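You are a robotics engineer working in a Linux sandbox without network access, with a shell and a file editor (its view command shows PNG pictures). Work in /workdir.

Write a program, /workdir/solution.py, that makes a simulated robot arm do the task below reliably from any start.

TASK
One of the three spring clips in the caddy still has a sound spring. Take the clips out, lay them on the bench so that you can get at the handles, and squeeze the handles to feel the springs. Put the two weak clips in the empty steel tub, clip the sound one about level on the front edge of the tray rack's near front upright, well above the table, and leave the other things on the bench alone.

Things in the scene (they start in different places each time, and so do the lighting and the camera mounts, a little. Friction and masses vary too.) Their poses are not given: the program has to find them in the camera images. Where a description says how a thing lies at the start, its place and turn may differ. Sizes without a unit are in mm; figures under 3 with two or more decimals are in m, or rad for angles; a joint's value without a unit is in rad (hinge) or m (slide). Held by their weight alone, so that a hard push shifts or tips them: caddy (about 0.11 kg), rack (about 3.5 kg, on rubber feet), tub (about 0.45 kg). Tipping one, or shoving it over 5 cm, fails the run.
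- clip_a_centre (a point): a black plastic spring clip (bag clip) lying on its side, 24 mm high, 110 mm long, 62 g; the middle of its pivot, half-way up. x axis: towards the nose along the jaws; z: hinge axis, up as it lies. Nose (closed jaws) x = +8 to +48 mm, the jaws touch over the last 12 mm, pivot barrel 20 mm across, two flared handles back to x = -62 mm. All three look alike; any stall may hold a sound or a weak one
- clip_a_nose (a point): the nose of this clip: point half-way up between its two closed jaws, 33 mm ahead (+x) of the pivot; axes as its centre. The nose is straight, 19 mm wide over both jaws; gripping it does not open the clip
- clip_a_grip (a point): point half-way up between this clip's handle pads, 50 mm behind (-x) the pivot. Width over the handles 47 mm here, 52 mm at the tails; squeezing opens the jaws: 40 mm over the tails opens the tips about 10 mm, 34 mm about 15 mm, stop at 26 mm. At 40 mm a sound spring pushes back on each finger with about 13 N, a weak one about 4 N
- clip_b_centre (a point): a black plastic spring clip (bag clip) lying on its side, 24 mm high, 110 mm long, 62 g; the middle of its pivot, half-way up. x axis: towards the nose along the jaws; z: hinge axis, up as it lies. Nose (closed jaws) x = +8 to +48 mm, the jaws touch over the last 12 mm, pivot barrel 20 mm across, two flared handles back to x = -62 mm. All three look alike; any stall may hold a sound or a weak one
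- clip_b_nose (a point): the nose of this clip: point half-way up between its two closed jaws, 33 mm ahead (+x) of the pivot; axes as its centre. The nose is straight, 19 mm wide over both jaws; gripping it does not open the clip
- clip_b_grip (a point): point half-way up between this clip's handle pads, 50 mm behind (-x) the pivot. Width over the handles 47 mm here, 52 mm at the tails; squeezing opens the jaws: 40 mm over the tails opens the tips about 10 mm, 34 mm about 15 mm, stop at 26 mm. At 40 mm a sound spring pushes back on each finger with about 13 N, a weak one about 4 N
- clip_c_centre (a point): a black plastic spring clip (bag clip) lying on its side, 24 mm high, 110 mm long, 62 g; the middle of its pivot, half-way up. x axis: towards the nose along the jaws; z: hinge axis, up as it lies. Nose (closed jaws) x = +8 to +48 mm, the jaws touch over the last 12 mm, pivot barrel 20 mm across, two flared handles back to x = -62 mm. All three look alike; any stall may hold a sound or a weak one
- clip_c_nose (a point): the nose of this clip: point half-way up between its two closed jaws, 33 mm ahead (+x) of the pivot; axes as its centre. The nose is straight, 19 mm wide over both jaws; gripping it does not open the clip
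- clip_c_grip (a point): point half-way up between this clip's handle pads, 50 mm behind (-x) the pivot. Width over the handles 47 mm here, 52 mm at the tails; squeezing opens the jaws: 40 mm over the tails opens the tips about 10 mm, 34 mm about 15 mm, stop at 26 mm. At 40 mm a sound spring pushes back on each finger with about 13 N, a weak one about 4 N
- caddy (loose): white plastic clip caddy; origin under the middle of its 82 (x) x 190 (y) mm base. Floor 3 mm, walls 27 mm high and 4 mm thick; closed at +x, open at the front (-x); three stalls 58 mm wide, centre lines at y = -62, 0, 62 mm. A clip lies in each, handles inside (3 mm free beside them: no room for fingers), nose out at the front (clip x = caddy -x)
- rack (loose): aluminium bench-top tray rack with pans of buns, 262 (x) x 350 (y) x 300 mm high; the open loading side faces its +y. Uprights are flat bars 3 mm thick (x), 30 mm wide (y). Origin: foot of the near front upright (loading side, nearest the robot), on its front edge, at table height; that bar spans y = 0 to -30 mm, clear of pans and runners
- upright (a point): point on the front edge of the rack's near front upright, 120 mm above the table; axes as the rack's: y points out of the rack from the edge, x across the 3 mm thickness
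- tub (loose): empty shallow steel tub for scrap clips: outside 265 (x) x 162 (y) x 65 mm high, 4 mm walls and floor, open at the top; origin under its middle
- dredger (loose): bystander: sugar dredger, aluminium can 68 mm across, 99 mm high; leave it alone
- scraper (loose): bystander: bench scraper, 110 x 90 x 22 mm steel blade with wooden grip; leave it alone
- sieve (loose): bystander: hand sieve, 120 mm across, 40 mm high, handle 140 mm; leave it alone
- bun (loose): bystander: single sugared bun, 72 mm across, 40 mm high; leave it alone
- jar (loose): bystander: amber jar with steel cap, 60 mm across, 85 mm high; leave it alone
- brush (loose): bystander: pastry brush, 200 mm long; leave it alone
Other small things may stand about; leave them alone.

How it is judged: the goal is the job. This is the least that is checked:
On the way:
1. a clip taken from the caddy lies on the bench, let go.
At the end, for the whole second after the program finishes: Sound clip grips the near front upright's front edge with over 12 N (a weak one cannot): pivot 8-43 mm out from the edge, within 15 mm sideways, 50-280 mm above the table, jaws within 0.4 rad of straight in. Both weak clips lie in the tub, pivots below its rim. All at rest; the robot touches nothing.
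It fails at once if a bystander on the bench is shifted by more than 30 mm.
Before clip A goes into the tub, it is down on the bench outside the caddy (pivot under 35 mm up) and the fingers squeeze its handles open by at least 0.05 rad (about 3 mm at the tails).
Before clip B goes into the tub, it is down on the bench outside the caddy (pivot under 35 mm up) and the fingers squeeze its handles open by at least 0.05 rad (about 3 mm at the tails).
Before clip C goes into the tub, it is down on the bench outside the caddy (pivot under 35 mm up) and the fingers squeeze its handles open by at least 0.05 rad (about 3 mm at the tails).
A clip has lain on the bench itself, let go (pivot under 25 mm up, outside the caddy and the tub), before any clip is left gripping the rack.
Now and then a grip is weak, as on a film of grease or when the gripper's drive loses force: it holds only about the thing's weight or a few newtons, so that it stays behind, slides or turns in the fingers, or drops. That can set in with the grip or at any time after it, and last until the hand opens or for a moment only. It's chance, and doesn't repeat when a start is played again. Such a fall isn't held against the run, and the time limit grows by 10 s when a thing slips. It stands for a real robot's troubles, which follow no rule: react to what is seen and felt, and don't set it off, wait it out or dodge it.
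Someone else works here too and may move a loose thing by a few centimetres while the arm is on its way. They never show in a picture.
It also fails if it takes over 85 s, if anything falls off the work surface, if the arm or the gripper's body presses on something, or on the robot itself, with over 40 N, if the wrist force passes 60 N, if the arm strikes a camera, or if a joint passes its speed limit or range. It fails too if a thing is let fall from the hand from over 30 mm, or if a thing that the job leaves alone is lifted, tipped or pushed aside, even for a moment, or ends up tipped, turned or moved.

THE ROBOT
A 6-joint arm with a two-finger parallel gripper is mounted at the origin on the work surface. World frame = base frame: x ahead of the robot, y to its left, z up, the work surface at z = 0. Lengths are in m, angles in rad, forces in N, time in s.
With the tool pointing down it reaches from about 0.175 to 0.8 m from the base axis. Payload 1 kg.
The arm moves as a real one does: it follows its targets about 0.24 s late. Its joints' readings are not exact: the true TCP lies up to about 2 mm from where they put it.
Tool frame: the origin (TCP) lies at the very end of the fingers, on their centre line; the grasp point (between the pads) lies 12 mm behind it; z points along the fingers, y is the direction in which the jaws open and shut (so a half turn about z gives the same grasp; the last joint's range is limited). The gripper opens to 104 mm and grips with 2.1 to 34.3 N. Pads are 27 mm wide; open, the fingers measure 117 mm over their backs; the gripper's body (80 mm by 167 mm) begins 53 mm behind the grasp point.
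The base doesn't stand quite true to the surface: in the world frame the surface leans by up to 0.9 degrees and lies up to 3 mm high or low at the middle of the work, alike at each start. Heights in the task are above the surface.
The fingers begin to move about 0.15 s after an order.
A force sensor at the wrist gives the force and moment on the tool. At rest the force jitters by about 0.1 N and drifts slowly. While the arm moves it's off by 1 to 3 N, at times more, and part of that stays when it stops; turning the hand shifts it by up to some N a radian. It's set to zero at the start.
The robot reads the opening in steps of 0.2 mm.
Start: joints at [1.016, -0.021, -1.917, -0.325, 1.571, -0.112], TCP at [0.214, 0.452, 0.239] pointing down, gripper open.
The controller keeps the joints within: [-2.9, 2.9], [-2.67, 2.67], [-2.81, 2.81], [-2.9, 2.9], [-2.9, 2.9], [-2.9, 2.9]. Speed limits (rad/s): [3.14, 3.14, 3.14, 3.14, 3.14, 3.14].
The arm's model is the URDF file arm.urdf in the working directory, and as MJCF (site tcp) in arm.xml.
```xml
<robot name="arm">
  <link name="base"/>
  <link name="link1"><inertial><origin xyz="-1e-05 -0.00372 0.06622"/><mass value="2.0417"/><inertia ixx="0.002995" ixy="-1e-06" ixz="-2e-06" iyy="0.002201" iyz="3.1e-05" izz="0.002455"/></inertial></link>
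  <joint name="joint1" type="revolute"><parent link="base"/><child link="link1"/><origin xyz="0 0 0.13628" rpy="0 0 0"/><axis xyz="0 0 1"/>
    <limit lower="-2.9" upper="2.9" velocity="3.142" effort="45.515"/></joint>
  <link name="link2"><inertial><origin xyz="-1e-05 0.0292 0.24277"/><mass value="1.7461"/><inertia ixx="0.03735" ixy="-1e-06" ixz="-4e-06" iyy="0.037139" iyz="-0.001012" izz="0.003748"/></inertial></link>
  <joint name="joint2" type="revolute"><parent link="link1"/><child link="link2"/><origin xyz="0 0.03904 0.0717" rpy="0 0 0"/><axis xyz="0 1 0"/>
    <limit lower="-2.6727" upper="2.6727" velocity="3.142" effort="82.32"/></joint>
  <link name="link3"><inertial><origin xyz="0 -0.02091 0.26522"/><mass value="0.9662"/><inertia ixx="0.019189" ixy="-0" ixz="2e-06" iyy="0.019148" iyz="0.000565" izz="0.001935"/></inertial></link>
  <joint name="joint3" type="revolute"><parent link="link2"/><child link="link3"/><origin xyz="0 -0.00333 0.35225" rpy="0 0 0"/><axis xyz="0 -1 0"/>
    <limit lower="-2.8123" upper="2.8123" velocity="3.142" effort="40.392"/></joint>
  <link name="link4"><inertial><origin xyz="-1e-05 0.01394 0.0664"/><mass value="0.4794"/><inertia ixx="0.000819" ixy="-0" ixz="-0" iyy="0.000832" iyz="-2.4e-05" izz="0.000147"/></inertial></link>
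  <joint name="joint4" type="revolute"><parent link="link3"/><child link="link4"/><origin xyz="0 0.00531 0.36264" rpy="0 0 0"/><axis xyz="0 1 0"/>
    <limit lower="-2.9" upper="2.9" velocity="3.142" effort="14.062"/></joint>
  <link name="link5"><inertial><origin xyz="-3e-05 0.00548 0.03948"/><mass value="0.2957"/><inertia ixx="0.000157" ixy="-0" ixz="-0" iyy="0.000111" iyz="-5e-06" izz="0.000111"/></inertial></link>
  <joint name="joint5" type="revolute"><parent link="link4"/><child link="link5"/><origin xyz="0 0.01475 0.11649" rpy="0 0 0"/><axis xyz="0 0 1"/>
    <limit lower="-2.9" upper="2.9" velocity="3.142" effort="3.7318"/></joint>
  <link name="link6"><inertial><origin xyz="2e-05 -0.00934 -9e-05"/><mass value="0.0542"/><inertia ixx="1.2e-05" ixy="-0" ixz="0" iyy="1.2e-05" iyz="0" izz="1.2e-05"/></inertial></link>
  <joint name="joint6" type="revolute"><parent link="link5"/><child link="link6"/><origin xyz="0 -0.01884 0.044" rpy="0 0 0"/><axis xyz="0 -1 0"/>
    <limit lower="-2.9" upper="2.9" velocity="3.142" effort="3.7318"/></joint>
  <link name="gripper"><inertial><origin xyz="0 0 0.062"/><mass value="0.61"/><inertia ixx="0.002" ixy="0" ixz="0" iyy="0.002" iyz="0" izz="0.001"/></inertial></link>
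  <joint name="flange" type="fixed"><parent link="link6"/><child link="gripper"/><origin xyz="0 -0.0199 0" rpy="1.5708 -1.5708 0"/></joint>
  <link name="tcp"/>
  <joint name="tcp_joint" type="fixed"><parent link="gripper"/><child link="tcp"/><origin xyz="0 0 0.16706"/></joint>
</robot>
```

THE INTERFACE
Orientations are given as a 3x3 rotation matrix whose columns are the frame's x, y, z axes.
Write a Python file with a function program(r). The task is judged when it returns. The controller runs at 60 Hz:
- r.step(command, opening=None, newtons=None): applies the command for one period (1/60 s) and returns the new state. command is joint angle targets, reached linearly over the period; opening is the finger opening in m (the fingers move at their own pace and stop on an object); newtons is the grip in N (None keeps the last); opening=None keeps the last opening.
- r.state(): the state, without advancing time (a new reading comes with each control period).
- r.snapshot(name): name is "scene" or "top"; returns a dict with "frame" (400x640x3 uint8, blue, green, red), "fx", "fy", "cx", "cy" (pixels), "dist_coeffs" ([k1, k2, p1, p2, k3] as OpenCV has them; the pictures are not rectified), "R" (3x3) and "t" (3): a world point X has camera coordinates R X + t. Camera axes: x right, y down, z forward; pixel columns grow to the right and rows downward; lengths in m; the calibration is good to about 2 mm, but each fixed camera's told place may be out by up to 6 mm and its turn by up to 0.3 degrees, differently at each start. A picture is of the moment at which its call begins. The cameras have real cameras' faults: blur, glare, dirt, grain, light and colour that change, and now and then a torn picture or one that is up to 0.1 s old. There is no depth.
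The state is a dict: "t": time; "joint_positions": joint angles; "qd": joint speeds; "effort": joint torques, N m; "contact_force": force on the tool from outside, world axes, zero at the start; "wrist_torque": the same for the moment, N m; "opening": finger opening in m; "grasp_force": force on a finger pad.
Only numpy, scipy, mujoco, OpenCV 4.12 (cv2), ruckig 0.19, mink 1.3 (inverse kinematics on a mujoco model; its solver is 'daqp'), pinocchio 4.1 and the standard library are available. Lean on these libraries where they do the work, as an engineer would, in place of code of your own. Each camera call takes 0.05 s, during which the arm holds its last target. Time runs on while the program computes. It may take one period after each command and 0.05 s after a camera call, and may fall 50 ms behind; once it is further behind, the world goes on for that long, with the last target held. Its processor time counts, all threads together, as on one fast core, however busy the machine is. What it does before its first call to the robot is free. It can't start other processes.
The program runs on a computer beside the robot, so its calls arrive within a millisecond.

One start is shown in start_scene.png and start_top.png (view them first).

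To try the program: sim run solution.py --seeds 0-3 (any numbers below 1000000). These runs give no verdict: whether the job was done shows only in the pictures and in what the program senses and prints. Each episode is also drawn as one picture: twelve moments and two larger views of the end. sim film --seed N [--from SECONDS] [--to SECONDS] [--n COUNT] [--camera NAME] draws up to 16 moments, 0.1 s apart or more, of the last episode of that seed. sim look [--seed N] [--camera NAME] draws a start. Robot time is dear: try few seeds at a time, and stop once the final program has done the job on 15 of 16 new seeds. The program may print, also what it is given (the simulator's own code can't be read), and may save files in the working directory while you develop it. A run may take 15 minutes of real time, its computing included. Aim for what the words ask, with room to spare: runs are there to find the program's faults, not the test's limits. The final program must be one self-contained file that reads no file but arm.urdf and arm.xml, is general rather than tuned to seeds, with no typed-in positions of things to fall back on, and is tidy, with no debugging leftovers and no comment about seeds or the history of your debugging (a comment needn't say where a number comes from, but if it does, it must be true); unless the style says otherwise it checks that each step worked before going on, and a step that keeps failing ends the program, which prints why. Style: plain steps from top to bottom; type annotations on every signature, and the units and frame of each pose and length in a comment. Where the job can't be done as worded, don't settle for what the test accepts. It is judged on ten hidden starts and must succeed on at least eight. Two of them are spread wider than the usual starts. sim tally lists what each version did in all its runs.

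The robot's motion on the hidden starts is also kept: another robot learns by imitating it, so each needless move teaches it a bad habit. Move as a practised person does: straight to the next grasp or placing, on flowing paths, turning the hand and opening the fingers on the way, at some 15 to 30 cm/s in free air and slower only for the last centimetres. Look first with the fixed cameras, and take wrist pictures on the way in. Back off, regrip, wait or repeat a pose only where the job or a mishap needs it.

View /workdir/start_scene.png

View /workdir/start_top.png

```bash
cd /workdir; ls -la; cat arm.xml; sim --help; nproc; python -V
```

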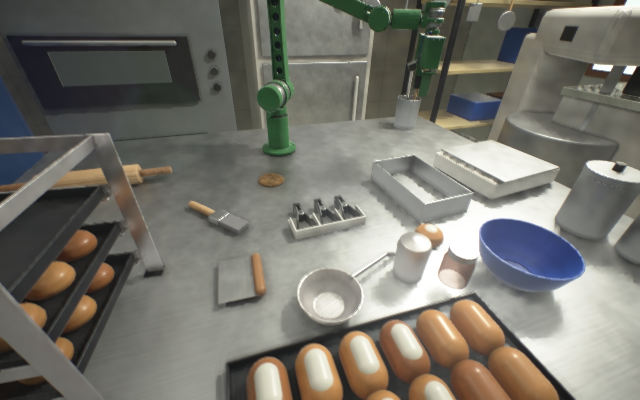

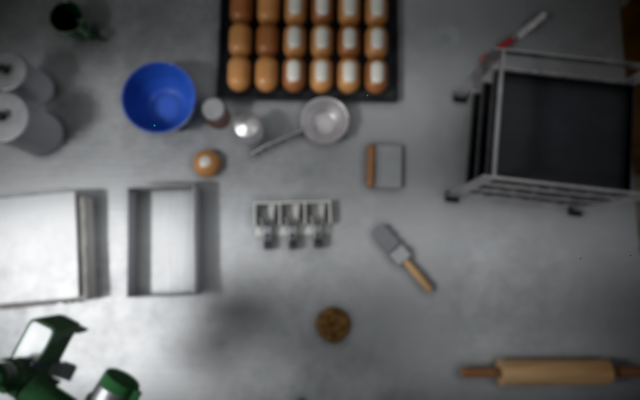

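```text
total 528
drwxr-xr-x  3 agent agent   4096 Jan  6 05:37 .
drwxr-xr-x 23 root  root    4096 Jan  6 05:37 ..
-rw-r--r--  1 agent agent   3043 Jan  1  1970 arm.urdf
-rw-r--r--  1 agent agent   2084 Jan  1  1970 arm.xml
drwxr-xr-x  2 agent agent   4096 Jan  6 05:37 pics
-rw-r--r--  1 agent agent 285986 Jan  1  1970 start_scene.png
-rw-r--r--  1 agent agent 231901 Jan  1  1970 start_top.png
<mujoco model="arm">
  <compiler angle="radian" eulerseq="XYZ"/>
  <worldbody>
    <body name="link1" pos="0 0 0.13628" euler="0 0 0">
      <joint name="joint1" axis="0 0 1" range="-2.9 2.9" armature="0.184"/>
      <inertial pos="-1e-05 -0.00372 0.06622" mass="2.0417" fullinertia="0.002995 0.002201 0.002455 -1e-06 -2e-06 3.1e-05"/>
      <body name="link2" pos="0 0.03904 0.0717" euler="0 0 0">
        <joint name="joint2" axis="0 1 0" range="-2.6727 2.6727" armature="0.3"/>
        <inertial pos="-1e-05 0.0292 0.24277" mass="1.7461" fullinertia="0.03735 0.037139 0.003748 -1e-06 -4e-06 -0.001012"/>
        <body name="link3" pos="0 -0.00333 0.35225" euler="0 0 0">
          <joint name="joint3" axis="0 -1 0" range="-2.8123 2.8123" armature="0.105"/>
          <inertial pos="0 -0.02091 0.26522" mass="0.9662" fullinertia="0.019189 0.019148 0.001935 -0 2e-06 0.000565"/>
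          <body name="link4" pos="0 0.00531 0.36264" euler="0 0 0">
            <joint name="joint4" axis="0 1 0" range="-2.9 2.9" armature="0.0207"/>
            <inertial pos="-1e-05 0.01394 0.0664" mass="0.4794" fullinertia="0.000819 0.000832 0.000147 -0 -0 -2.4e-05"/>
            <body name="link5" pos="0 0.01475 0.11649" euler="0 0 0">
              <joint name="joint5" axis="0 0 1" range="-2.9 2.9" armature="0.00583"/>
              <inertial pos="-3e-05 0.00548 0.03948" mass="0.2957" fullinertia="0.000157 0.000111 0.000111 -0 -0 -5e-06"/>
              <body name="link6" pos="0 -0.01884 0.044" euler="0 0 0">
                <joint name="joint6" axis="0 -1 0" range="-2.9 2.9" armature="0.00248"/>
                <inertial pos="2e-05 -0.00934 -9e-05" mass="0.0542" fullinertia="1.2e-05 1.2e-05 1.2e-05 -0 0 0"/>
                <body name="gripper" pos="0 -0.0199 0" euler="1.5708 -1.5708 0">
                  <inertial pos="0 0 0.062" mass="0.61" diaginertia="0.002 0.002 0.001"/>
                  <site name="tcp" pos="0 0 0.16706"/>
                </body>
              </body>
            </body>
          </body>
        </body>
      </body>
    </body>
  </worldbody>
</mujoco>usage: sim [-h] {run,look,film,tally} ...

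positional arguments:
  {run,look,film,tally}

options:
  -h, --help            show this help message and exit
4
Python 3.13.15
```

```bash
cd /workdir; for c in run look film tally; do sim $c --help; done; cat arm.urdf | tail -8; ls pics; for s in 0 1 2 3; do sim look --seed $s; done; ls pics; pip list 2>/dev/null
```

```text
usage: sim run [-h] [--seeds SEEDS] [--film] program

positional arguments:
  program

options:
  -h, --help     show this help message and exit
  --seeds SEEDS
  --film
usage: sim look [-h] [--seed SEED] [--camera CAMERA]

options:
  -h, --help       show this help message and exit
  --seed SEED
  --camera CAMERA
usage: sim film [-h] [--seed SEED] [--from START] [--to STOP] [--n N]
                [--camera CAMERA]

options:
  -h, --help       show this help message and exit
  --seed SEED
  --from START
  --to STOP
  --n N
  --camera CAMERA
usage: sim tally [-h] [program]

positional arguments:
  program

options:
  -h, --help  show this help message and exit
  <link name="link6"><inertial><origin xyz="2e-05 -0.00934 -9e-05"/><mass value="0.0542"/><inertia ixx="1.2e-05" ixy="-0" ixz="0" iyy="1.2e-05" iyz="0" izz="1.2e-05"/></inertial></link>
  <joint name="joint6" type="revolute"><parent link="link5"/><child link="link6"/><origin xyz="0 -0.01884 0.044" rpy="0 0 0"/><axis xyz="0 -1 0"/>
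    <limit lower="-2.9" upper="2.9" velocity="3.142" effort="3.7318"/></joint>
  <link name="gripper"><inertial><origin xyz="0 0 0.062"/><mass value="0.61"/><inertia ixx="0.002" ixy="0" ixz="0" iyy="0.002" iyz="0" izz="0.001"/></inertial></link>
  <joint name="flange" type="fixed"><parent link="link6"/><child link="gripper"/><origin xyz="0 -0.0199 0" rpy="1.5708 -1.5708 0"/></joint>
  <link name="tcp"/>
  <joint name="tcp_joint" type="fixed"><parent link="gripper"/><child link="tcp"/><origin xyz="0 0 0.16706"/></joint>
</robot>picture: /workdir/pics/look_1.png
picture: /workdir/pics/look_2.png
picture: /workdir/pics/look_3.png
picture: /workdir/pics/look_4.png
look_1.png
look_2.png
look_3.png
look_4.png
```

View /workdir/pics/look_1.png

View /workdir/pics/look_2.png

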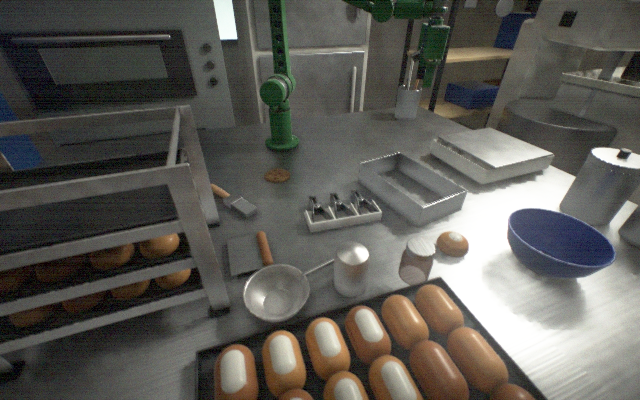

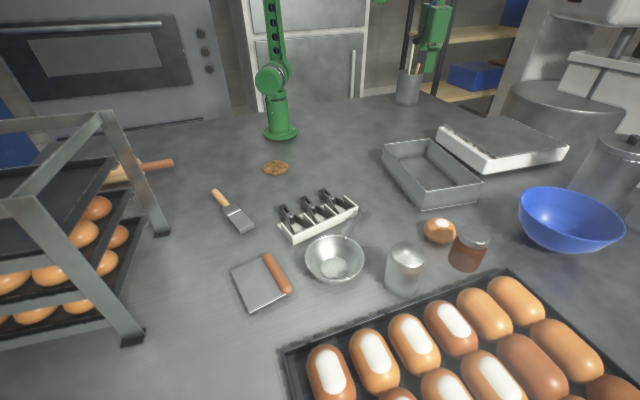

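```bash
cd /workdir; mkdir -p data; cat > grab.py <<'E'
import pickle, time, os
import numpy as np
def program(r):
    out={'top':[], 'scene':[]}
    s=r.state()
    for i in range(4):
        for c in ('top','scene'):
            out[c].append(r.snapshot(c))
    out['state']=s
    n=len([f for f in os.listdir('data') if f.startswith('s')])
    pickle.dump(out,open('data/s%d.pkl'%time.time_ns(),'wb'))
    print(s, time.time_ns())
    for c in ('top','scene'):
        print({k:v for k,v in out[c][0].items() if k!='frame'})
E
time sim run grab.py --seeds 0-1; ls data pics
```

```text
seed 0: ran (1.7 s)
  peaks (forces smoothed over 0.04 s; joint_speed as a share of its limit): {'wrist_N': 0.01, 'joint_speed': 0.0}
  printed:
    {'t': 0.0, 'joint_positions': array([ 1.01404803, -0.02056548, -1.91655108, -0.32008767,  1.56904056,
           -0.11196984]), 'qd': array([ 1.90561620e-03, -1.28898222e-03, -3.58696990e-03, -7.99024135e-04,
           -2.73574960e-03,  1.92262147e-05]), 'effort': array([ 1.60402509e-01, -1.05963545e+01,  1.01467209e+01, -1.85007313e+00,
            2.84666373e-02,  1.60608597e-03]), 'contact_force': array([0., 0., 0.]), 'wrist_torque': array([-5.29362701e-05, -7.44830232e-04,  4.50555553e-04]), 'grasp_force': 0.0, 'opening': 0.10373} 1799213874954933679
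    {'fx': 509.6444444444445, 'fy': 509.28888888888895, 'cx': 318.7, 'cy': 203.67777777777778, 'dist_coeffs': array([0., 0., 0., 0., 0.]), 'R': array([[ 0.01095291, -0.99992165,  0.00605953],
           [-0.9877023 , -0.01176384, -0.15590309],
           [ 0.15596216, -0.00427742, -0.98775377]]), 't': array([-0.03765918,  0.54296433,  1.18542237])}
    {'fx': 280.5925925925926, 'fy': 280.5925925925926, 'cx': 319.5, 'cy': 199.5, 'dist_coeffs': array([ 0.003 , -0.0001,  0.    ,  0.    ,  0.    ]), 'R': array([[ 0.34814188,  0.93742533,  0.00556594],
           [ 0.5477713 , -0.19860635, -0.81271282],
           [-0.76075215,  0.28598822, -0.58263788]]), 't': array([-0.14972578, -0.22468711,  1.13028606])}
seed 1: ran (1.7 s)
  peaks (forces smoothed over 0.04 s; joint_speed as a share of its limit): {'wrist_N': 0.01, 'joint_speed': 0.0}
  printed:
    {'t': 0.0, 'joint_positions': array([ 1.01404978, -0.02056388, -1.91655351, -0.3200894 ,  1.56904106,
           -0.11196523]), 'qd': array([-0.00041776,  0.00034883, -0.00309143,  0.00045946,  0.00372947,
            0.00295079]), 'effort': array([ 1.61191423e-01, -1.06011250e+01,  1.01485215e+01, -1.84953286e+00,
            3.24867699e-02,  3.53871069e-03]), 'contact_force': array([0., 0., 0.]), 'wrist_torque': array([0.00863301, 0.00575501, 0.00325301]), 'grasp_force': 0.0, 'opening': 0.10373} 1799213874776252050
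    {'fx': 509.6444444444445, 'fy': 509.28888888888895, 'cx': 318.7, 'cy': 203.67777777777778, 'dist_coeffs': array([0., 0., 0., 0., 0.]), 'R': array([[ 0.0138397 , -0.9994026 ,  0.03166866],
           [-0.98694232, -0.01873656, -0.15998063],
           [ 0.16047842, -0.02904106, -0.98661203]]), 't': array([-0.04967793,  0.54469613,  1.16442155])}
    {'fx': 280.5925925925926, 'fy': 280.5925925925926, 'cx': 319.5, 'cy': 199.5, 'dist_coeffs': array([ 0.003 , -0.0001,  0.    ,  0.    ,  0.    ]), 'R': array([[ 0.3506    ,  0.93638606, -0.01614902],
           [ 0.58163278, -0.2312241 , -0.77989661],
           [-0.73401835,  0.26403895, -0.6257    ]]), 't': array([-0.15602324, -0.26869139,  1.10111195])}
2 run
data:
s1799213874768162206.pkl
s1799213874951150735.pkl

pics:
look_1.png
look_2.png
look_3.png
look_4.png

real	0m5.753s
user	0m0.034s
sys	0m0.000s
```

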